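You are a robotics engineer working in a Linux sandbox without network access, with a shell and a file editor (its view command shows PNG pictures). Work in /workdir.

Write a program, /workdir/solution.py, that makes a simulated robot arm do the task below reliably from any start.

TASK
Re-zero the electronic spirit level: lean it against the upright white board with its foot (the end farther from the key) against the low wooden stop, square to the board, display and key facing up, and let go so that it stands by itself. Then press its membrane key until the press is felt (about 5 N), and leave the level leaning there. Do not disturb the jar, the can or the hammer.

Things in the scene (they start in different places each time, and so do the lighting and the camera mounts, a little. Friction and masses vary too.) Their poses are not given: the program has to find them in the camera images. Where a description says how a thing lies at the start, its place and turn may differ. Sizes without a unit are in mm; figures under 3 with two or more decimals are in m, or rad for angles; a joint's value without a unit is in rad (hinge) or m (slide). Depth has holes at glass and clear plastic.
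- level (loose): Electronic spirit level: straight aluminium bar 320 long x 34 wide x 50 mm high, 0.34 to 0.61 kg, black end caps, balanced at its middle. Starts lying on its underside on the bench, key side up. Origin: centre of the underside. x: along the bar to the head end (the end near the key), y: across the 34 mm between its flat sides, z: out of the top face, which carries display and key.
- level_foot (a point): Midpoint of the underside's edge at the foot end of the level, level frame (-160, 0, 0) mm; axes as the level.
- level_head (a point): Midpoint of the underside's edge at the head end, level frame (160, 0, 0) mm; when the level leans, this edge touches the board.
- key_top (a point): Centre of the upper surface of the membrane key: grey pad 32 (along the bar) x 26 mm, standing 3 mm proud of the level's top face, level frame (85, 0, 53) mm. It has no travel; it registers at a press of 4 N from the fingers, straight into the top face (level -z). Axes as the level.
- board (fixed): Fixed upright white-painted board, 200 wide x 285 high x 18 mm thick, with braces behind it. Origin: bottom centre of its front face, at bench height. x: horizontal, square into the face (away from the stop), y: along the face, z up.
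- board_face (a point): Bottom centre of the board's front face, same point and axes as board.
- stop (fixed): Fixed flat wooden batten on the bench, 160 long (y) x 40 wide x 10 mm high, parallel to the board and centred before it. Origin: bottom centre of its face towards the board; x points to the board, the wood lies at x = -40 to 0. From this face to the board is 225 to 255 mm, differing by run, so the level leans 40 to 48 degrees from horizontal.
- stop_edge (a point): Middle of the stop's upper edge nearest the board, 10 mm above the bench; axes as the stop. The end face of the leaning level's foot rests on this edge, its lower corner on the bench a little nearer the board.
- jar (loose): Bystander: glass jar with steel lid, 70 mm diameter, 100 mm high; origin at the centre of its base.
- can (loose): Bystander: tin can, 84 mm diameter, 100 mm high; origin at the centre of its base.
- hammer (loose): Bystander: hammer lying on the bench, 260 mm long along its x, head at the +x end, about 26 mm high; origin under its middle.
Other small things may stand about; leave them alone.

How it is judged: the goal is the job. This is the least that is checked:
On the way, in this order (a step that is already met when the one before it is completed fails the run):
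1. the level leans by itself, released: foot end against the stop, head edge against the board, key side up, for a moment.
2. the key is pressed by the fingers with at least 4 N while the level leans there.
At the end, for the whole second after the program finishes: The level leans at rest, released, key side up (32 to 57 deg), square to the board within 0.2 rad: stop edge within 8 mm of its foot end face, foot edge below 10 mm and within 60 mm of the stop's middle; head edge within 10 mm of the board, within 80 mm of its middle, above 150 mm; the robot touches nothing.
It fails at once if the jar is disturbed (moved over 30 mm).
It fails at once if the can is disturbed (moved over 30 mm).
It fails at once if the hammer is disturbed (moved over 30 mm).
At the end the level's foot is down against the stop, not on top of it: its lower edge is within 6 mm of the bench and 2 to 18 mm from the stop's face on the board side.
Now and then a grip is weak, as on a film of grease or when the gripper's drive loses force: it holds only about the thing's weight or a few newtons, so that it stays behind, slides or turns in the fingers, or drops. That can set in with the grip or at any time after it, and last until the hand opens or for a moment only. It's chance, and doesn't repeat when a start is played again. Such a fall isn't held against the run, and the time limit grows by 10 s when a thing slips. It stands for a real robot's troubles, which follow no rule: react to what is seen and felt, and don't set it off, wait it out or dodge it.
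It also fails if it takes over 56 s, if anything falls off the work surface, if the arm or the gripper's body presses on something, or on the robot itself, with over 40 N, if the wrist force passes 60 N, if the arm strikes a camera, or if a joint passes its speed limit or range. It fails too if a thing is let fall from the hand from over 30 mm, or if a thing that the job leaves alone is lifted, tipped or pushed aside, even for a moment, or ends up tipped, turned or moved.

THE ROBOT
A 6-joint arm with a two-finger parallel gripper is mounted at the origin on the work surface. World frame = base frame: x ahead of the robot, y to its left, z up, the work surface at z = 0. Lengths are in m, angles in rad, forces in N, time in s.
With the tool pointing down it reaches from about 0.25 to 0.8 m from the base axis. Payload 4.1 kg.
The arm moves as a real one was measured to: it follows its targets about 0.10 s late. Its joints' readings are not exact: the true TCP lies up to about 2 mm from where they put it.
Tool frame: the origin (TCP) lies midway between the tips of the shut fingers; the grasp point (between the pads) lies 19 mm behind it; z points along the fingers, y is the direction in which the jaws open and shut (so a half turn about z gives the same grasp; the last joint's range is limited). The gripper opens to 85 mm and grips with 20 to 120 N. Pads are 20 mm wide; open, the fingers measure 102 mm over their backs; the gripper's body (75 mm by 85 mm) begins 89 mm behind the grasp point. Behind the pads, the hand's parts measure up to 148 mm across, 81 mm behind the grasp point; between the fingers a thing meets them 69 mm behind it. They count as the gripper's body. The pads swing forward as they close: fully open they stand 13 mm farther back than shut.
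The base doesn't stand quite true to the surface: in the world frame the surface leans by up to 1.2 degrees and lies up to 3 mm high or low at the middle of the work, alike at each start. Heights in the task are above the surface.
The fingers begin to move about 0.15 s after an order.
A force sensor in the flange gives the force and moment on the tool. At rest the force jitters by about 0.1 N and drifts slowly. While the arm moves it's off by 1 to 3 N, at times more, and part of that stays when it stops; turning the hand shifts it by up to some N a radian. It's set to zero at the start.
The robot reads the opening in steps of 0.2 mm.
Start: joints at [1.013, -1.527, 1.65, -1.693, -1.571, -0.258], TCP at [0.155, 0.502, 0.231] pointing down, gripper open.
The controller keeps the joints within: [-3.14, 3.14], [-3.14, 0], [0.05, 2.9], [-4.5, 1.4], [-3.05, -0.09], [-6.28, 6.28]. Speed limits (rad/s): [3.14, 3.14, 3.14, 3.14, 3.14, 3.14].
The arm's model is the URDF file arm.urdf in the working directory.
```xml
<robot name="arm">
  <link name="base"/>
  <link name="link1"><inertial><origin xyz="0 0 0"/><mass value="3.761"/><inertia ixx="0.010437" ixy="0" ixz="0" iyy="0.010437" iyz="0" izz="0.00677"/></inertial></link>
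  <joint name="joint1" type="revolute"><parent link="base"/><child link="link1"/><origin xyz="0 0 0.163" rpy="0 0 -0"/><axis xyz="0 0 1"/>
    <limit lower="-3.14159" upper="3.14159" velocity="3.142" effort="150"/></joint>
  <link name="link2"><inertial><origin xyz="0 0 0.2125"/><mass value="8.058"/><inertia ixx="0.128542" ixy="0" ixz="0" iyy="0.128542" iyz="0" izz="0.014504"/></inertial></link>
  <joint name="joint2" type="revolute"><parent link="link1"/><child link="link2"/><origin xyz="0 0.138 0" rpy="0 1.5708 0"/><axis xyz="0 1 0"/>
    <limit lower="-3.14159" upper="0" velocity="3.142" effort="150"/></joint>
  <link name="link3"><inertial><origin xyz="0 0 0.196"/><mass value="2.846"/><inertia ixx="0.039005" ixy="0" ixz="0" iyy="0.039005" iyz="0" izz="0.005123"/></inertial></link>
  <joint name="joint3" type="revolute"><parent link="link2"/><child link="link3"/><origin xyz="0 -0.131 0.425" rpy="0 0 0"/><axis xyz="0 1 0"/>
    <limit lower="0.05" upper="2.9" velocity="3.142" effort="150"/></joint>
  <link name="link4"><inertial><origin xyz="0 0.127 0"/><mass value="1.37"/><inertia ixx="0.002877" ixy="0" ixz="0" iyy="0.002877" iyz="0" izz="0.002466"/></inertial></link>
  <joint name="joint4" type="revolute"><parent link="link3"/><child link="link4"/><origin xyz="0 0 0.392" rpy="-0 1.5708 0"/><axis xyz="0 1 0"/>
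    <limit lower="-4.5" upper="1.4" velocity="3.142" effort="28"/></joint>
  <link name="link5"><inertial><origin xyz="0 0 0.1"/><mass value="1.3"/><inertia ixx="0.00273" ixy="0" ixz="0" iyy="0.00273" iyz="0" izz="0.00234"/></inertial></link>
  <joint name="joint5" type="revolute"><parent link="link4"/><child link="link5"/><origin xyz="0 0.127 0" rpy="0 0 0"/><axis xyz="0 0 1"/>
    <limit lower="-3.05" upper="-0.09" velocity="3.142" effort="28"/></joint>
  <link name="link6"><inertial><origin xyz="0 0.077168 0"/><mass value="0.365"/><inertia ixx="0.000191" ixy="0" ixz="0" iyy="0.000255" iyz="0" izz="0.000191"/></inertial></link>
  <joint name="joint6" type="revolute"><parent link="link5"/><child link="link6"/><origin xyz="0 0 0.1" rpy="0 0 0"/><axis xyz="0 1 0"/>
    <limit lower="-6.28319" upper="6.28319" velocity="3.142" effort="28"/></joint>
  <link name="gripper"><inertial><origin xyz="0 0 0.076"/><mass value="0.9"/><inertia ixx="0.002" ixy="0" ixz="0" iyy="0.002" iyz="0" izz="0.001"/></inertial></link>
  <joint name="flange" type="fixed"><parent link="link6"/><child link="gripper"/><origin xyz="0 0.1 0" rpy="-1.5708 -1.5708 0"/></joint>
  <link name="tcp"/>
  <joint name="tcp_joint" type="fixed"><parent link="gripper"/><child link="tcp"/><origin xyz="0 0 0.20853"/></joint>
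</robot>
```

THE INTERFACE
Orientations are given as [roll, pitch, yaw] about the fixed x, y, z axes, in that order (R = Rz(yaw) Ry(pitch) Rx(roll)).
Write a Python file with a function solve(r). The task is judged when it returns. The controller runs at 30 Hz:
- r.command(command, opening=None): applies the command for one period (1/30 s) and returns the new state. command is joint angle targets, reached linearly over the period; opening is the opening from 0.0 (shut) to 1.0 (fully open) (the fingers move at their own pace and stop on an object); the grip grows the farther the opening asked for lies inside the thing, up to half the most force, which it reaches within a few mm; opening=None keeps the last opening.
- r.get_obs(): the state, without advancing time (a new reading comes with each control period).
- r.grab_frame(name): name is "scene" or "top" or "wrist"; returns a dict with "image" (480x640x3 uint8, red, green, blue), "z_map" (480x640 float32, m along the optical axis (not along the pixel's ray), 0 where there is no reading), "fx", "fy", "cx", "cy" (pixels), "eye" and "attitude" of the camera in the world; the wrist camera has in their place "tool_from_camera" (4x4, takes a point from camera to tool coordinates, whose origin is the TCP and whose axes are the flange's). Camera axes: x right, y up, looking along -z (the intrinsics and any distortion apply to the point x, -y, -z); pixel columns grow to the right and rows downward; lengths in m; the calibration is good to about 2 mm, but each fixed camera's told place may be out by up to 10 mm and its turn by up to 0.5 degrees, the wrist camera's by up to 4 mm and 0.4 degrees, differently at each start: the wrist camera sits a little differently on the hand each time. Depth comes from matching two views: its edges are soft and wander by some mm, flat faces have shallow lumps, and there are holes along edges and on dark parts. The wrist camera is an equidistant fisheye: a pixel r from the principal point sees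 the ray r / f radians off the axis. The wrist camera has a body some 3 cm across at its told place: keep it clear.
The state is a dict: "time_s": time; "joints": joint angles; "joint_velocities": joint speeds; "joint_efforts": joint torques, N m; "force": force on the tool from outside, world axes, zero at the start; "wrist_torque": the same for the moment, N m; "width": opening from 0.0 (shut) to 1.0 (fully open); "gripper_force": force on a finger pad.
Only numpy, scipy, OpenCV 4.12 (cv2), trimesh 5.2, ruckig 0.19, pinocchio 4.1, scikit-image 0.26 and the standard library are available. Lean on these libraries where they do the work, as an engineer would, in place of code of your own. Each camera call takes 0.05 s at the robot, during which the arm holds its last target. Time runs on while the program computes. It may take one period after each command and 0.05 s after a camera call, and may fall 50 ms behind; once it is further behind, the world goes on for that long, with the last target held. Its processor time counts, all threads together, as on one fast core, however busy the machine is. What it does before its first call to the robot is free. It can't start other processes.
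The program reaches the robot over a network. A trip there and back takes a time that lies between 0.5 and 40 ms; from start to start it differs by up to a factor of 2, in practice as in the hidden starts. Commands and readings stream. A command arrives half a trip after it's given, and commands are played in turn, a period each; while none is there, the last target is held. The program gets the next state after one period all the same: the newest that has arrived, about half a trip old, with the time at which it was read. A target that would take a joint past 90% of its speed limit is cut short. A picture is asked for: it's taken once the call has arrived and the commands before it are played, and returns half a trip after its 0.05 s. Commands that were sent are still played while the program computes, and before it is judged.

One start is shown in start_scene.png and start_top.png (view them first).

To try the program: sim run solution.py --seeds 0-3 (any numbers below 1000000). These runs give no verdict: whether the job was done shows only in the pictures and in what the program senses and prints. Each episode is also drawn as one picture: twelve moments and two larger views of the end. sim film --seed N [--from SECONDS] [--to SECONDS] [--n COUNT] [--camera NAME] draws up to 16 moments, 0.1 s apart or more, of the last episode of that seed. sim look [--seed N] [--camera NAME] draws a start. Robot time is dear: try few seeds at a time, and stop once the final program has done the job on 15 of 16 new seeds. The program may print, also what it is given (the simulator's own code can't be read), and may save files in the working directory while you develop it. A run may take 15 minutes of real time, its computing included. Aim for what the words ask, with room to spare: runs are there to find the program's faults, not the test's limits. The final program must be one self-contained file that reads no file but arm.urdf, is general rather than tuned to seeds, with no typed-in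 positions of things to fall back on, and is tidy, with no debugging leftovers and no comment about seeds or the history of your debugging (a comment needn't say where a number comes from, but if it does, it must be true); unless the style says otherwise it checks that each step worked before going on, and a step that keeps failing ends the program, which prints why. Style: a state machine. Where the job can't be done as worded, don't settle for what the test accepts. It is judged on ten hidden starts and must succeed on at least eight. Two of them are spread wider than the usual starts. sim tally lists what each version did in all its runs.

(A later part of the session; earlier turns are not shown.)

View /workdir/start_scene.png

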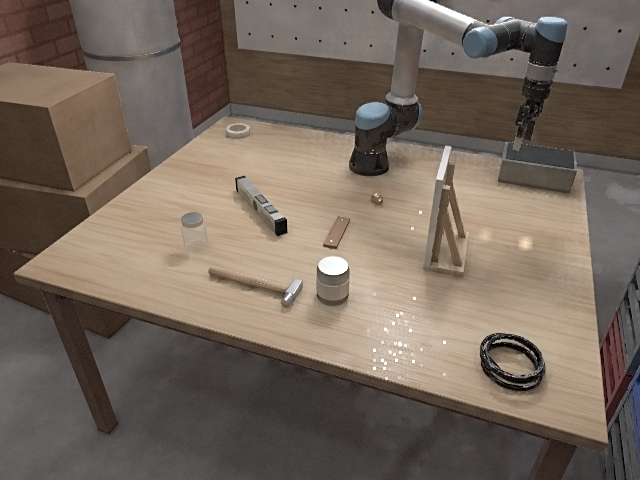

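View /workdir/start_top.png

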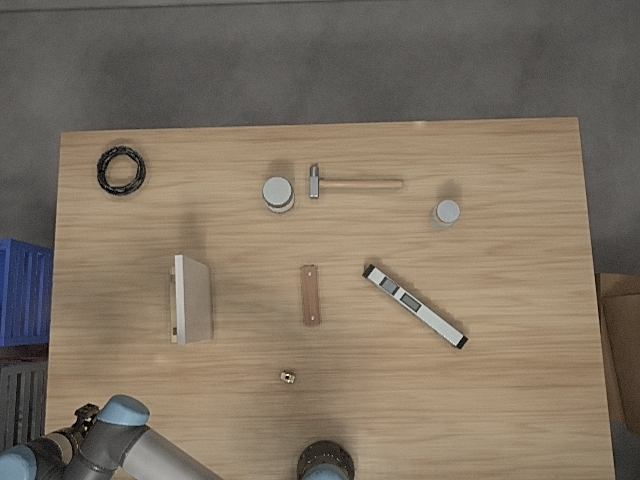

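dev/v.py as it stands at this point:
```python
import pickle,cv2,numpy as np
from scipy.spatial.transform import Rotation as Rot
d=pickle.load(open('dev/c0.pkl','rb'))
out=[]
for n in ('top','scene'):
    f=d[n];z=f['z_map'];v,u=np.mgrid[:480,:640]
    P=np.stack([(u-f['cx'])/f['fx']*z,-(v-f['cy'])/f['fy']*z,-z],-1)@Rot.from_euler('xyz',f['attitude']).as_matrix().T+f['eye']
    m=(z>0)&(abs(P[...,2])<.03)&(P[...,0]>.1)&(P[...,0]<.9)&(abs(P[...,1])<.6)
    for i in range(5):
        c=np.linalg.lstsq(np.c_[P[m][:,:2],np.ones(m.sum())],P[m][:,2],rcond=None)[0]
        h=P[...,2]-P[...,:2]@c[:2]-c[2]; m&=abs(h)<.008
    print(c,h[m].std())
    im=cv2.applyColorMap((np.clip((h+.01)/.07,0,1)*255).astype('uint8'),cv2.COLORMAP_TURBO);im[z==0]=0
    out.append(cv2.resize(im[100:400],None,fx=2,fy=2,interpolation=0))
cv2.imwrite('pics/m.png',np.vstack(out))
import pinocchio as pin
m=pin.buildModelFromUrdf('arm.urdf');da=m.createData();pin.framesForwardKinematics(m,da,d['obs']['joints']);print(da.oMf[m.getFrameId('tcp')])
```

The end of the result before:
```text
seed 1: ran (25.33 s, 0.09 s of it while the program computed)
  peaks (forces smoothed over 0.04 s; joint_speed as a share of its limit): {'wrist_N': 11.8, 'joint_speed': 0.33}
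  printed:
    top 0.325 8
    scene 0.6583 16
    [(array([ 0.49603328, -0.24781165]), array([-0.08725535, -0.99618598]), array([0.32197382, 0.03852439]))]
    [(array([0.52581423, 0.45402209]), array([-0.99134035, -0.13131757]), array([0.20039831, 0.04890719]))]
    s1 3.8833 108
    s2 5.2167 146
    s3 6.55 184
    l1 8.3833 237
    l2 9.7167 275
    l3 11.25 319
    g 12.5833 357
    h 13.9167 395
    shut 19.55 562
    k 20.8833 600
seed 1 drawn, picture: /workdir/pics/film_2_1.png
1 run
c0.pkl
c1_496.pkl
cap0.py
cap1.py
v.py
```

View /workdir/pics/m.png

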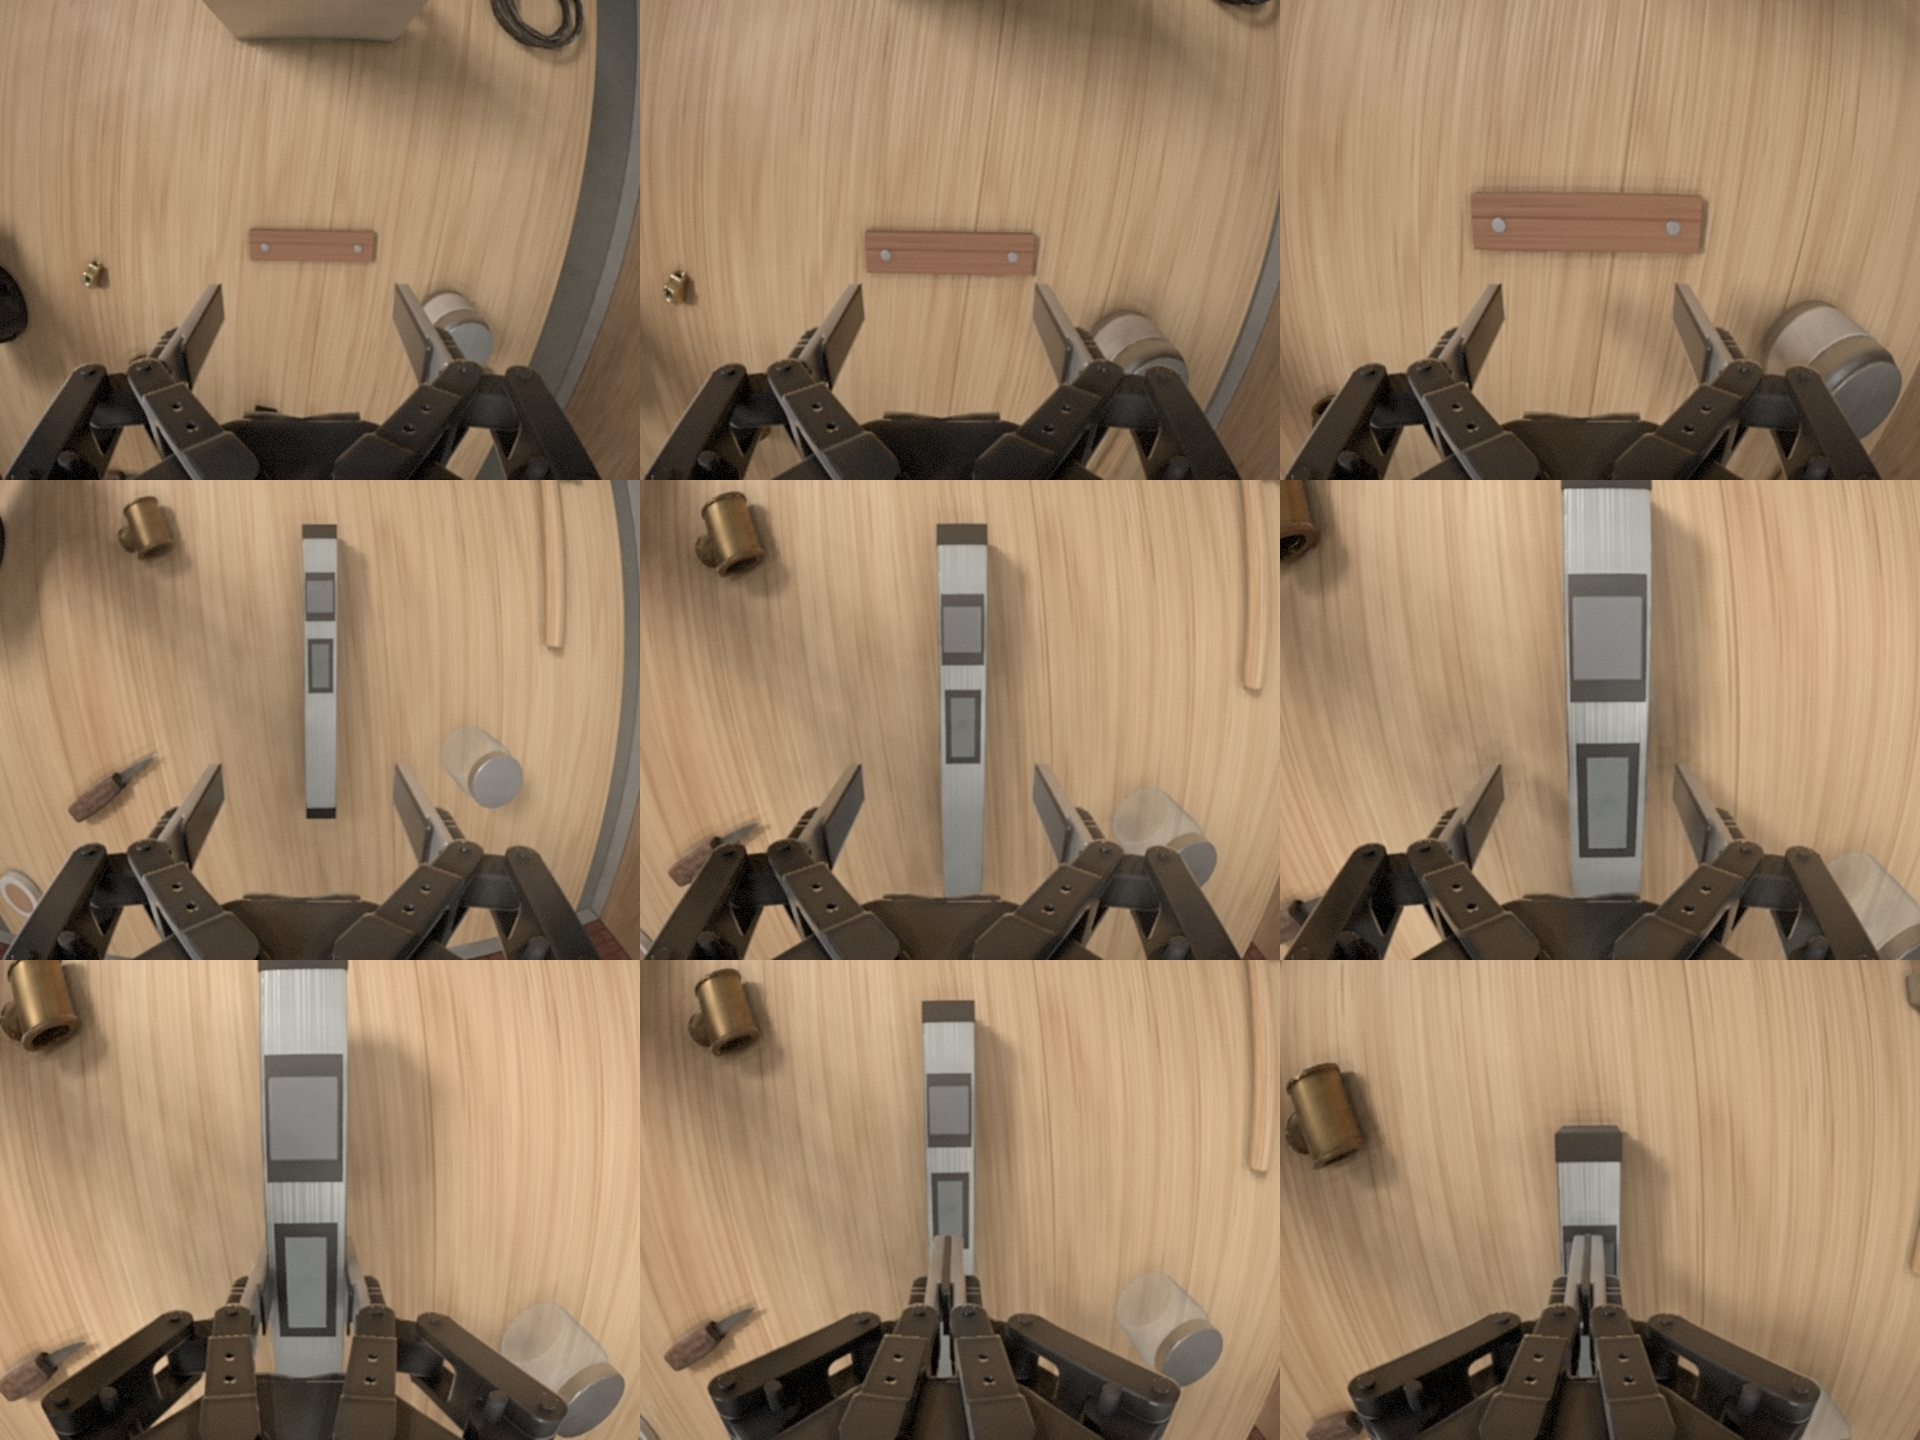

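```bash
cd /workdir && cat > dev/v.py <<'E'
import pickle,cv2,numpy as np,glob
np.set_printoptions(precision=4,suppress=True,linewidth=170)
fr,log=pickle.load(open(glob.glob('dev/c1_*')[0],'rb'))
def cloud(f):
    z=f['z_map'];v,u=np.mgrid[:480,:640];x=(u-f['cx'])/f['fx'];y=(v-f['cy'])/f['fy'];r=np.hypot(x,y)+1e-9;k=np.tan(r)/r
    T=f['T']@f['tool_from_camera'];return np.stack([x*k*z,-y*k*z,-z],-1)@T[:3,:3].T+T[:3,3]
def proj(f,P):
    T=f['T']@f['tool_from_camera'];p=(P-T[:3,3])@T[:3,:3];r=np.hypot(p[...,0],p[...,1]);a=np.arctan2(r,-p[...,2])/r
    return (f['cx']+f['fx']*a*p[...,0]).astype('f4'),(f['cy']-f['fy']*a*p[...,1]).astype('f4')
out=[]
for k in 's1 s2 s3 l1 l2 h'.split():
    f=fr[k];P=cloud(f);z=f['z_map'];m=(z>0)&(abs(P[...,2])<.025)
    for i in range(5):
        c=np.linalg.lstsq(np.c_[P[m][:,:2],np.ones(m.sum())],P[m][:,2],rcond=None)[0]
        h=P[...,2]-P[...,:2]@c[:2]-c[2]; m&=abs(h)<.004
    print(k,c,c@[.5,0,1],h[m].std(), np.median(h[(h>.04)&(h<.06)]))
    im=cv2.applyColorMap((np.clip((h+.005)/(.02 if k[0]=='s' else .07 if k!='h' else .12),0,1)*255).astype('uint8'),cv2.COLORMAP_TURBO);im[z==0]=0;out.append(im)
    if k in('l1','l2'):
        lc=np.array([0.49603328, -0.24781165]);ld=np.array([0.08725535, 0.99618598])
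        y,x=np.mgrid[-.04:.04:.00025,-.2:.2:.00025]
        xy=lc+x[...,None]*ld+y[...,None]*[-ld[1],ld[0]];Q=np.dstack([xy,xy@c[:2]+c[2]+.05])
        o=cv2.remap(f['image'],*proj(f,Q),cv2.INTER_LINEAR);cv2.imwrite(f'pics/o{k}.png',o[...,::-1])
        g=o.astype(float).mean(2)
        for nm,p,off in(('x',g[140:180].mean(0),-200),('ykey',g[:,1100:1180].mean(1),-40),('ydisp',g[:,850:930].mean(1),-40),('yplain',g[:,600:700].mean(1),-40)):
            d=np.gradient(cv2.GaussianBlur(p[None],(0,0),2)[0]);i=[j for j in range(1,len(d)-1) if abs(d[j])>2 and abs(d[j])>=abs(d[j-1]) and abs(d[j])>abs(d[j+1])]
            print(nm,[(j/4+off,round(float(d[j]),1)) for j in i])
        print(o[160,::40].tolist())
cv2.imwrite('pics/m.png',np.vstack([np.hstack(out[:3]),np.hstack(out[3:]),np.pad(np.vstack([cv2.imread('pics/ol1.png'),cv2.imread('pics/ol2.png')]),((0,0),(0,320),(0,0)))]))
import pinocchio as pin
M=pin.buildModelFromUrdf('arm.urdf');D=M.createData();F=M.getFrameId('tcp')
def fk(q):
    pin.framesForwardKinematics(M,D,q);return D.oMf[F].translation.copy()
for i,(o,q) in enumerate(log):
    if (i<320 and i%15==0) or (320<=i<600 and i%3==0) or i>635: print(i,round(o['time_s'],2),fk(q)[2].round(4),fk(o['joints'])[2].round(4),o['force'].round(2),o['wrist_torque'].round(2),round(o['width']*85,1),round(o['gripper_force'],1))
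E
python dev/v.py
```

View /workdir/pics/m.png

```text
s1 [-0.0015  0.0053  0.0035] 0.0027191833730622686 0.0009975130497020205 0.048854237944879336
s2 [-0.0014  0.0051  0.0033] 0.0025980348780105657 0.0008289608971577988 0.05013264847227267
s3 [-0.0014  0.0047  0.0032] 0.0024729898355944024 0.0007494781421291468 0.04915249434890748
l1 [-0.0024  0.0026  0.0022] 0.0009770277228868967 0.0009387126785791366 0.04995570691053219
x [(-175.25, -6.9), (-161.5, 6.0), (-29.0, -7.2), (-23.5, 2.6), (21.25, -2.6), (26.5, 7.0), (44.5, -7.2), (53.0, 3.7), (85.25, -3.6), (93.5, 7.3), (128.75, -7.5), (143.5, 7.6), (192.5, -26.3)]
ykey [(-22.75, 3.3), (-20.25, -5.4), (9.0, 4.1)]
ydisp [(-22.5, 5.0), (-18.75, -5.7), (6.25, 5.0), (9.75, -2.7)]
yplain [(-22.5, 4.7), (9.5, -3.9)]
[[154, 126, 97], [153, 125, 96], [150, 124, 97], [41, 35, 31], [113, 112, 106], [136, 135, 128], [137, 135, 129], [141, 139, 133], [143, 141, 135], [144, 143, 137], [146, 144, 138], [149, 147, 141], [151, 150, 143], [154, 152, 146], [160, 158, 151], [163, 162, 155], [166, 164, 157], [152, 149, 142], [117, 114, 108], [115, 113, 107], [115, 113, 107], [120, 117, 111], [115, 111, 105], [163, 161, 154], [162, 160, 152], [84, 77, 70], [126, 121, 117], [127, 121, 118], [129, 123, 119], [93, 85, 77], [169, 166, 159], [173, 170, 162], [171, 167, 159], [90, 81, 70], [90, 76, 63], [184, 150, 117], [187, 152, 118], [197, 163, 127], [200, 167, 131], [201, 168, 132]]
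l2 [-0.0025  0.0029  0.0023] 0.0010443172671157949 0.0007992571580453956 0.05010775205155667
x [(-166.5, 2.9), (-163.75, -2.5), (-160.5, 4.0), (-28.75, -9.4), (-23.25, 3.9), (21.5, -3.7), (27.0, 10.2), (44.5, -10.0), (53.75, 5.7), (85.5, -4.9), (94.0, 9.5), (129.0, -10.6), (144.25, 9.2), (177.5, -28.9)]
ykey [(-23.0, 4.4), (-20.75, -7.4), (-18.75, 2.8), (6.5, -2.2), (8.5, 6.3)]
ydisp [(-22.5, 7.2), (-19.5, -8.5), (-15.25, 2.4), (2.0, -2.5), (6.25, 7.5), (9.0, -4.7)]
yplain [(-23.0, 4.3), (9.25, -3.8)]
[[71, 58, 44], [73, 60, 47], [76, 64, 51], [63, 52, 42], [110, 97, 84], [123, 121, 116], [124, 122, 116], [128, 127, 121], [132, 131, 125], [132, 130, 125], [133, 132, 126], [134, 132, 126], [136, 134, 128], [138, 136, 130], [146, 144, 138], [147, 146, 140], [155, 154, 147], [155, 153, 146], [120, 119, 115], [120, 119, 115], [117, 116, 111], [121, 119, 114], [120, 118, 113], [166, 164, 157], [166, 164, 157], [80, 73, 67], [126, 121, 118], [127, 122, 119], [128, 123, 120], [91, 84, 77], [171, 169, 161], [175, 173, 165], [173, 170, 162], [86, 77, 68], [90, 78, 67], [190, 157, 123], [192, 157, 122], [197, 162, 127], [0, 0, 0], [0, 0, 0]]
h [-0.0023  0.0026  0.0022] 0.0010041061463985212 0.0007328894255271006 0.041155520426751524
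0 0.03 0.2311 0.2311 [ 0.15 -0.04 -0.24] [ 0. -0.  0.] 85.0 0.0
15 0.59 0.2311 0.2311 [-0.17 -0.06  0.05] [-0.01  0.01 -0.01] 85.0 0.0
30 1.25 0.2956 0.2712 [-0.06  0.93 -0.34] [0.07 0.02 0.  ] 85.0 0.0
45 1.75 0.36 0.3582 [-0.07 -0.31  0.3 ] [-0.1  -0.04  0.  ] 85.0 0.0
60 2.25 0.3519 0.3556 [ 0.09  1.14 -0.23] [0.04 0.1  0.01] 85.0 0.0
75 2.75 0.3238 0.3306 [0.33 0.42 1.43] [-0.  0. -0.] 85.0 0.0
90 3.25 0.3021 0.3047 [ 2.1   1.67 -0.98] [-0.03 -0.11 -0.  ] 85.0 0.0
105 3.75 0.3 0.3 [ 1.1   1.51 -0.36] [-0.   -0.01 -0.01] 85.0 0.0
120 4.32 0.2511 0.2732 [1.54 1.13 0.99] [ 0.02  0.   -0.01] 85.0 0.0
135 4.82 0.1703 0.1758 [ 1.15  1.29 -0.73] [-0.03 -0.02 -0.02] 85.0 0.0
150 5.38 0.1668 0.1696 [0.85 1.31 0.84] [ 0.04 -0.01 -0.01] 85.0 0.0
165 5.88 0.0989 0.1149 [ 0.75  1.58 -0.15] [-0.01 -0.01 -0.01] 85.0 0.0
180 6.38 0.08 0.08 [0.51 1.64 0.04] [ 0.   -0.02 -0.01] 85.0 0.0
195 6.95 0.1007 0.0898 [-0.07  3.32 -0.4 ] [ 0.2  -0.04 -0.01] 85.0 0.0
210 7.45 0.196 0.1744 [1.68 1.15 1.69] [-0.04 -0.01 -0.01] 85.0 0.0
225 7.95 0.2495 0.2459 [ 1.35 -0.21  0.93] [-0.18  0.02 -0.  ] 85.0 0.0
240 8.52 0.2477 0.2498 [0.38 1.05 0.5 ] [-0.01 -0.01 -0.01] 85.0 0.0
255 9.02 0.1614 0.1838 [ 0.26 -0.24 -0.49] [-0.   -0.02 -0.  ] 85.0 0.0
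270 9.52 0.13 0.13 [0.72 0.49 0.43] [-0.   -0.01 -0.  ] 85.0 0.0
285 10.08 0.1097 0.1209 [1.51 0.52 1.19] [-0.    0.   -0.01] 85.0 0.0
300 10.58 0.0268 0.042 [ 0.95  1.06 -0.26] [ 0.01 -0.01 -0.01] 85.0 0.0
315 11.08 0.0107 0.0107 [0.48 0.94 0.62] [ 0.01 -0.02 -0.02] 85.0 0.0
321 11.35 0.0107 0.0107 [ 0.91  0.68 -0.04] [-0.   -0.   -0.01] 85.0 0.0
324 11.45 0.0107 0.0107 [ 0.87  0.69 -0.05] [-0.01 -0.03 -0.01] 81.5 0.0
327 11.55 0.0107 0.0107 [0.98 0.82 0.03] [-0.01 -0.01 -0.01] 66.8 0.0
330 11.65 0.0107 0.0107 [0.82 0.75 0.03] [ 0.   -0.02  0.  ] 51.8 0.1
333 11.75 0.0107 0.0109 [2.6  0.84 1.19] [-0.02 -0.43  0.  ] 36.8 0.4
336 11.85 0.0107 0.0113 [0.66 0.74 7.32] [0.15 0.05 0.05] 31.7 62.2
339 11.95 0.0107 0.0112 [0.39 0.73 7.11] [0.16 0.05 0.04] 31.7 62.2
342 12.05 0.0107 0.0113 [0.45 0.76 7.11] [0.17 0.05 0.04] 31.7 62.2
345 12.15 0.0107 0.0112 [0.51 0.93 6.9 ] [0.16 0.05 0.05] 31.7 62.2
348 12.25 0.0107 0.0113 [0.85 0.94 7.07] [0.15 0.06 0.04] 31.7 62.2
351 12.35 0.0107 0.0112 [0.73 0.65 7.16] [0.16 0.06 0.05] 31.7 62.2
354 12.45 0.0107 0.0113 [0.74 0.7  7.25] [0.16 0.04 0.05] 31.7 62.2
357 12.62 0.0107 0.0112 [0.78 0.8  7.27] [0.17 0.05 0.04] 31.7 62.2
360 12.72 0.0116 0.0113 [ 1.64 -0.25  3.53] [-0.16 -0.34  0.04] 31.7 61.9
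363 12.82 0.0149 0.0117 [ 0.65  0.64 -4.44] [ 0.03  0.01 -0.01] 31.7 61.2
366 12.92 0.0208 0.0145 [ 0.85  0.69 -4.31] [ 0.05 -0.01 -0.01] 31.7 61.1
369 13.02 0.0288 0.0202 [ 0.32  0.06 -4.55] [ 0.03 -0.01 -0.01] 31.7 61.1
372 13.12 0.0377 0.028 [ 0.68  1.12 -4.37] [ 0.03 -0.03 -0.  ] 31.7 61.1
375 13.22 0.0462 0.0368 [ 1.44  0.33 -3.67] [ 0.04 -0.01 -0.  ] 31.7 61.1
378 13.32 0.0529 0.0452 [ 1.04  1.32 -4.07] [ 0.05 -0.02 -0.  ] 31.7 61.1
381 13.42 0.057 0.052 [ 0.41  0.48 -4.13] [ 0.03 -0.01 -0.  ] 31.7 61.1
384 13.52 0.0586 0.0562 [ 0.62  0.98 -3.86] [ 0.05 -0.    0.01] 31.7 61.1
387 13.62 0.0587 0.058 [ 0.5   0.55 -4.54] [ 0.03 -0.01 -0.  ] 31.7 61.1
390 13.72 0.0587 0.0583 [ 0.24  0.48 -4.7 ] [ 0.03 -0.01  0.  ] 31.7 61.1
393 13.82 0.0587 0.0584 [ 0.78  0.84 -4.79] [ 0.03 -0.01 -0.01] 31.7 61.1
396 13.98 0.0587 0.0584 [ 0.8   0.79 -4.51] [ 0.04 -0.01 -0.01] 31.7 61.1
399 14.08 0.0587 0.0584 [ 0.77  0.92 -4.57] [ 0.04 -0.01 -0.01] 31.7 61.1
402 14.18 0.0587 0.0584 [ 1.02  0.6  -4.45] [ 0.04 -0.02 -0.01] 31.7 61.1
405 14.28 0.0587 0.0584 [ 0.81  0.94 -4.6 ] [ 0.04 -0.01 -0.01] 31.7 61.1
408 14.38 0.0587 0.0584 [ 0.62  0.63 -4.75] [ 0.03 -0.01 -0.  ] 31.7 61.1
411 14.48 0.0586 0.0584 [ 0.56  0.95 -4.85] [ 0.04 -0.03 -0.01] 31.7 61.1
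414 14.58 0.0571 0.0582 [ 0.45  0.93 -4.51] [ 0.03 -0.01 -0.01] 31.7 61.1
417 14.68 0.0532 0.0567 [ 0.71  0.79 -3.73] [ 0.04 -0.01 -0.01] 31.7 61.1
420 14.78 0.047 0.053 [ 0.85  0.3  -3.35] [ 0.04 -0.02  0.  ] 31.7 61.1
423 14.88 0.039 0.0469 [ 0.86  0.63 -2.9 ] [ 0.04 -0.01  0.01] 31.7 61.1
426 14.98 0.0307 0.0391 [ 0.9   0.29 -3.23] [ 0.05 -0.03 -0.03] 31.7 61.1
429 15.08 0.0232 0.0308 [ 0.77  0.15 -3.51] [ 0.05 -0.02 -0.01] 31.7 61.1
432 15.18 0.0176 0.0234 [ 0.62  0.57 -4.53] [ 0.05 -0.   -0.01] 31.7 61.1
435 15.28 0.0146 0.0178 [ 0.4   0.89 -4.47] [ 0.05 -0.02 -0.01] 31.7 61.1
438 15.38 0.0137 0.0146 [ 1.06  0.21 -3.84] [ 0.05 -0.02 -0.01] 31.7 61.1
441 15.48 0.0134 0.0135 [ 0.73  0.39 -3.66] [ 0.05 -0.01 -0.02] 31.7 61.1
444 15.58 0.0129 0.013 [ 0.37  0.06 -3.85] [ 0.05 -0.01 -0.01] 31.7 61.1
447 15.68 0.0124 0.0126 [ 0.43  0.78 -3.93] [ 0.04 -0.03 -0.01] 31.7 61.1
450 15.78 0.0119 0.0121 [ 0.19  0.63 -4.18] [ 0.04 -0.02 -0.  ] 31.7 61.1
453 15.88 0.0114 0.0116 [ 0.15  0.71 -3.47] [ 0.02 -0.01 -0.01] 31.7 61.1
456 15.98 0.0109 0.0113 [-0.92  1.55  3.05] [0.22 0.27 0.  ] 31.7 61.8
459 16.08 0.0106 0.0112 [-1.81  2.4   9.77] [ 0.59  0.65 -0.02] 31.7 62.6
462 16.18 0.0106 0.0112 [-2.03  3.02 11.77] [ 0.71  0.8  -0.02] 31.7 62.8
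465 16.28 0.0106 0.0112 [-2.09  2.64 11.5 ] [ 0.71  0.81 -0.04] 31.7 62.7
468 16.38 0.0106 0.0112 [-1.99  2.8  11.63] [ 0.7   0.82 -0.02] 31.7 62.7
471 16.48 0.0106 0.0112 [-2.2   2.53 11.89] [ 0.7   0.81 -0.03] 31.7 62.7
474 16.58 0.0106 0.0112 [-2.07  2.76 11.51] [ 0.68  0.81 -0.03] 31.7 62.7
477 16.68 0.0106 0.0113 [-2.07  2.82 11.59] [ 0.7   0.81 -0.03] 31.7 62.7
480 16.78 0.0106 0.0107 [0.23 0.43 0.02] [-0.01 -0.   -0.01] 40.0 0.0
483 16.88 0.0106 0.0106 [0.54 0.25 0.18] [-0.01 -0.01 -0.  ] 55.0 0.0
486 16.98 0.0106 0.0105 [0.51 0.39 0.46] [ 0.01  0.   -0.01] 70.0 0.0
489 17.08 0.0106 0.0106 [0.4  0.34 0.53] [-0.01 -0.02 -0.01] 84.1 0.0
492 17.18 0.0106 0.0106 [0.19 0.55 0.25] [-0.01 -0.01 -0.01] 85.0 0.0
495 17.28 0.0106 0.0106 [0.77 0.65 0.35] [ 0.02 -0.01 -0.01] 85.0 0.0
498 17.38 0.0106 0.0106 [0.45 0.95 0.17] [ 0. -0.  0.] 85.0 0.0
501 17.48 0.0115 0.0106 [0.45 0.67 0.1 ] [-0.   -0.01 -0.  ] 85.0 0.0
504 17.58 0.0169 0.0118 [ 0.85  0.75 -0.52] [-0.01 -0.01 -0.02] 85.0 0.0
507 17.68 0.0284 0.017 [ 0.1   0.67 -1.2 ] [-0.01  0.   -0.02] 85.0 0.0
510 17.78 0.0453 0.0281 [ 0.95  0.99 -1.03] [ 0.01 -0.01 -0.02] 85.0 0.0
513 17.88 0.0653 0.0445 [ 1.46  0.94 -0.15] [-0.02 -0.01 -0.01] 85.0 0.0
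516 17.98 0.0853 0.0641 [ 0.33  0.61 -0.7 ] [-0.   -0.01  0.  ] 85.0 0.0
519 18.08 0.1022 0.0839 [ 1.33  0.7  -0.22] [-0.02 -0.01  0.  ] 85.0 0.0
522 18.18 0.1137 0.1008 [0.85 0.83 0.69] [-0.02  0.   -0.01] 85.0 0.0
525 18.28 0.1191 0.1126 [0.83 1.03 0.93] [-0.   -0.01 -0.  ] 85.0 0.0
528 18.38 0.12 0.1184 [0.54 0.96 0.51] [-0.02 -0.01 -0.  ] 85.0 0.0
531 18.48 0.12 0.1199 [ 0.37  0.55 -0.25] [-0.03  0.   -0.  ] 85.0 0.0
534 18.58 0.12 0.12 [ 0.63  0.51 -0.53] [-0.03 -0.    0.  ] 81.5 0.0
537 18.68 0.12 0.12 [ 0.67  0.66 -0.48] [-0.01 -0.   -0.01] 66.8 0.0
540 18.78 0.12 0.12 [ 0.39  0.52 -0.57] [-0.02 -0.02 -0.01] 51.8 0.0
543 18.88 0.12 0.12 [ 0.62  0.55 -0.6 ] [-0.01 -0.01 -0.01] 36.8 0.0
546 18.98 0.12 0.12 [ 0.5   0.49 -0.65] [-0.01 -0.   -0.  ] 21.8 0.0
549 19.08 0.12 0.12 [ 0.48  0.62 -0.28] [-0.01  0.   -0.  ] 7.1 0.0
552 19.18 0.12 0.12 [ 0.36  0.37 -0.4 ] [-0.02 -0.   -0.02] 0.0 0.0
555 19.28 0.12 0.12 [ 0.32  0.65 -0.5 ] [-0.02  0.    0.01] 0.0 0.0
558 19.38 0.12 0.12 [ 0.43  0.48 -0.35] [-0.02 -0.   -0.01] 0.0 0.0
561 19.48 0.12 0.12 [ 0.64  0.2  -0.62] [-0.01 -0.    0.01] 0.0 0.0
564 19.65 0.1195 0.12 [ 0.66  0.44 -0.39] [-0.03  0.   -0.  ] 0.0 0.0
567 19.75 0.1166 0.1194 [ 0.34 -0.45 -0.01] [-0.06  0.01 -0.01] 0.0 0.0
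570 19.85 0.1105 0.1165 [ 0.64 -0.48  0.29] [-0.1   0.01 -0.01] 0.0 0.0
573 19.95 0.1015 0.1106 [ 0.53 -0.1   0.49] [-0.07 -0.    0.  ] 0.0 0.0
576 20.05 0.0909 0.1018 [-0.19  0.08  0.24] [-0.06  0.   -0.  ] 0.0 0.0
579 20.15 0.0802 0.0914 [0.04 0.21 0.58] [-0.02 -0.01 -0.01] 0.0 0.0
582 20.25 0.0712 0.081 [1.18 1.08 0.01] [ 0.03 -0.01 -0.  ] 0.0 0.0
585 20.35 0.0651 0.0719 [ 0.88  0.69 -0.23] [ 0.07 -0.02  0.  ] 0.0 0.0
588 20.45 0.0622 0.0657 [ 1.29  1.06 -0.95] [ 0.09 -0.01 -0.01] 0.0 0.0
591 20.55 0.0617 0.0627 [0.83 0.52 0.1 ] [ 0.05 -0.02 -0.02] 0.0 0.0
594 20.65 0.0617 0.0618 [0.67 0.07 0.13] [ 0.   -0.01 -0.01] 0.0 0.0
597 20.75 0.0617 0.0617 [ 0.62 -0.24  0.41] [ 0.   -0.01 -0.01] 0.0 0.0
636 22.12 0.0556 0.0561 [0.65 0.75 0.16] [ 0.   -0.01 -0.01] 0.0 0.0
637 22.15 0.0554 0.0559 [0.54 0.62 0.46] [-0.   -0.02 -0.01] 0.0 0.0
638 22.18 0.0552 0.0557 [0.6  0.85 0.54] [-0.01 -0.01 -0.01] 0.0 0.0
639 22.22 0.0551 0.0556 [0.56 0.63 0.42] [ 0.01 -0.01 -0.01] 0.0 0.0
640 22.25 0.0549 0.0554 [0.85 0.64 0.42] [-0.   -0.02 -0.02] 0.0 0.0
641 22.28 0.0547 0.0552 [0.73 0.41 0.51] [-0.   -0.01  0.  ] 0.0 0.0
642 22.32 0.0546 0.0551 [0.81 0.24 0.44] [ 0. -0. -0.] 0.0 0.0
643 22.35 0.0544 0.0549 [0.7  0.41 0.74] [ 0.   -0.01 -0.01] 0.0 0.0
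644 22.38 0.0542 0.0547 [0.58 0.23 0.56] [ 0.   -0.02 -0.01] 0.0 0.0
645 22.42 0.0541 0.0546 [0.51 0.63 0.44] [ 0.01 -0.01 -0.01] 0.0 0.0
646 22.45 0.0539 0.0544 [0.65 0.51 0.26] [-0.   -0.02  0.  ] 0.0 0.0
647 22.48 0.0537 0.0543 [0.91 0.59 0.49] [-0.   -0.02 -0.  ] 0.0 0.0
648 22.52 0.0536 0.0542 [-0.92  1.43  5.53] [0.31 0.42 0.  ] -0.0 2.4
649 22.55 0.0536 0.0541 [-1.26  1.94  7.5 ] [ 0.41  0.55 -0.  ] -0.0 3.5
650 22.58 0.0536 0.0541 [-1.39  2.17  9.05] [ 0.47  0.62 -0.02] -0.0 4.2
651 22.62 0.0536 0.0541 [-1.44  2.47  9.38] [ 0.49  0.64 -0.01] -0.0 4.4
652 22.65 0.0536 0.0541 [-1.75  2.23  9.14] [ 0.5   0.63 -0.01] -0.0 4.4
653 22.68 0.0536 0.0541 [-1.49  2.28  9.43] [ 0.5   0.64 -0.01] -0.0 4.4
654 22.72 0.0536 0.054 [-1.73  2.4   9.16] [ 0.49  0.63 -0.01] -0.0 4.3
655 22.75 0.0536 0.0541 [-1.61  2.38  9.25] [ 0.5   0.65 -0.01] -0.0 4.3
656 22.78 0.0536 0.0541 [-1.71  2.34  9.32] [ 0.48  0.66 -0.01] -0.0 4.3
657 22.82 0.0536 0.0541 [-1.51  2.25  9.33] [ 0.49  0.66 -0.01] -0.0 4.3
658 22.85 0.0536 0.0541 [-1.48  2.12  8.97] [ 0.49  0.64 -0.01] -0.0 4.3
659 22.88 0.0536 0.0541 [-1.61  2.54  9.19] [ 0.48  0.64 -0.02] -0.0 4.3
660 22.92 0.0536 0.0541 [-1.58  2.37  9.14] [ 0.5   0.64 -0.01] -0.0 4.3
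661 22.95 0.0536 0.0541 [-1.47  2.53  9.29] [ 0.48  0.65 -0.01] -0.0 4.3
662 22.98 0.0536 0.0541 [-1.59  2.3   9.17] [ 0.48  0.64 -0.  ] -0.0 4.3
663 23.02 0.0536 0.0541 [-1.47  2.54  9.18] [ 0.48  0.65 -0.02] -0.0 4.3
664 23.05 0.0536 0.054 [-1.61  2.6   9.  ] [ 0.48  0.63 -0.01] -0.0 4.3
665 23.08 0.0537 0.0541 [-1.41  2.49  9.06] [ 0.48  0.64 -0.01] -0.0 4.3
666 23.12 0.0541 0.0541 [-1.08  2.07  8.31] [ 0.43  0.57 -0.02] -0.0 3.9
667 23.15 0.0548 0.0541 [-0.66  1.45  5.49] [ 0.23  0.26 -0.01] 0.0 2.4
668 23.18 0.0559 0.0542 [0.91 0.59 0.61] [-0.02 -0.11 -0.01] 0.0 0.1
669 23.22 0.0574 0.0544 [ 1.16  0.46 -0.13] [ 0.01  0.   -0.01] 0.0 0.0
670 23.25 0.0593 0.0551 [ 0.62  0.38 -0.14] [-0.  0. -0.] 0.0 0.0
671 23.28 0.0617 0.0561 [0.29 1.07 0.04] [ 0.   -0.01 -0.  ] 0.0 0.0
672 23.32 0.0644 0.0575 [ 0.33  0.42 -0.49] [-0.01 -0.01 -0.  ] 0.0 0.0
673 23.35 0.0675 0.0593 [ 0.09  0.38 -0.41] [ 0.01 -0.01 -0.01] 0.0 0.0
674 23.38 0.0709 0.0616 [ 0.77  0.77 -0.44] [-0.02 -0.01 -0.02] 0.0 0.0
675 23.42 0.0746 0.0642 [ 0.72  0.95 -0.64] [-0.02 -0.01 -0.02] 0.0 0.0
676 23.45 0.0786 0.0673 [ 0.32  1.13 -0.4 ] [-0.01 -0.01 -0.  ] 0.0 0.0
677 23.48 0.0826 0.0706 [ 0.43  0.25 -0.8 ] [-0.02 -0.02 -0.01] 0.0 0.0
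678 23.52 0.0868 0.0742 [ 1.23  0.4  -1.17] [-0.02 -0.01 -0.01] 0.0 0.0
679 23.55 0.0909 0.078 [ 0.55  0.61 -0.36] [-0.01 -0.01 -0.  ] 0.0 0.0
680 23.58 0.095 0.082 [-0.14  0.71 -0.2 ] [-0.01 -0.01 -0.01] 0.0 0.0
681 23.62 0.0989 0.0861 [ 0.72  0.19 -0.14] [-0.02  0.   -0.01] 0.0 0.0
682 23.65 0.1026 0.0902 [-0.26  0.6  -0.28] [-0.   -0.   -0.01] 0.0 0.0
683 23.68 0.1061 0.0942 [ 0.73  1.01 -0.53] [-0.02 -0.01 -0.01] 0.0 0.0
684 23.72 0.1092 0.0981 [-0.06  0.04 -0.37] [-0.01 -0.   -0.  ] 0.0 0.0
685 23.75 0.1119 0.1017 [ 0.58  0.41 -0.1 ] [-0.02 -0.   -0.01] 0.0 0.0
686 23.78 0.1142 0.1052 [1.05 0.46 0.25] [-0.   -0.01 -0.02] 0.0 0.0
687 23.82 0.1162 0.1084 [ 0.86 -0.14  0.39] [-0.   -0.01 -0.01] 0.0 0.0
688 23.85 0.1176 0.1111 [0.75 0.22 0.17] [-0.01  0.   -0.01] 0.0 0.0
689 23.88 0.1187 0.1135 [ 0.63  1.1  -0.2 ] [-0.02  0.   -0.01] 0.0 0.0
690 23.92 0.1194 0.1155 [0.42 0.24 0.04] [-0. -0. -0.] 0.0 0.0
691 23.95 0.1198 0.117 [0.78 1.41 0.08] [-0.   -0.    0.01] 0.0 0.0
692 23.98 0.12 0.1182 [0.74 1.42 0.2 ] [ 0.   -0.01  0.  ] 0.0 0.0
693 24.02 0.12 0.1191 [ 0.57  1.04 -0.31] [-0.02 -0.01 -0.  ] 0.0 0.0
```

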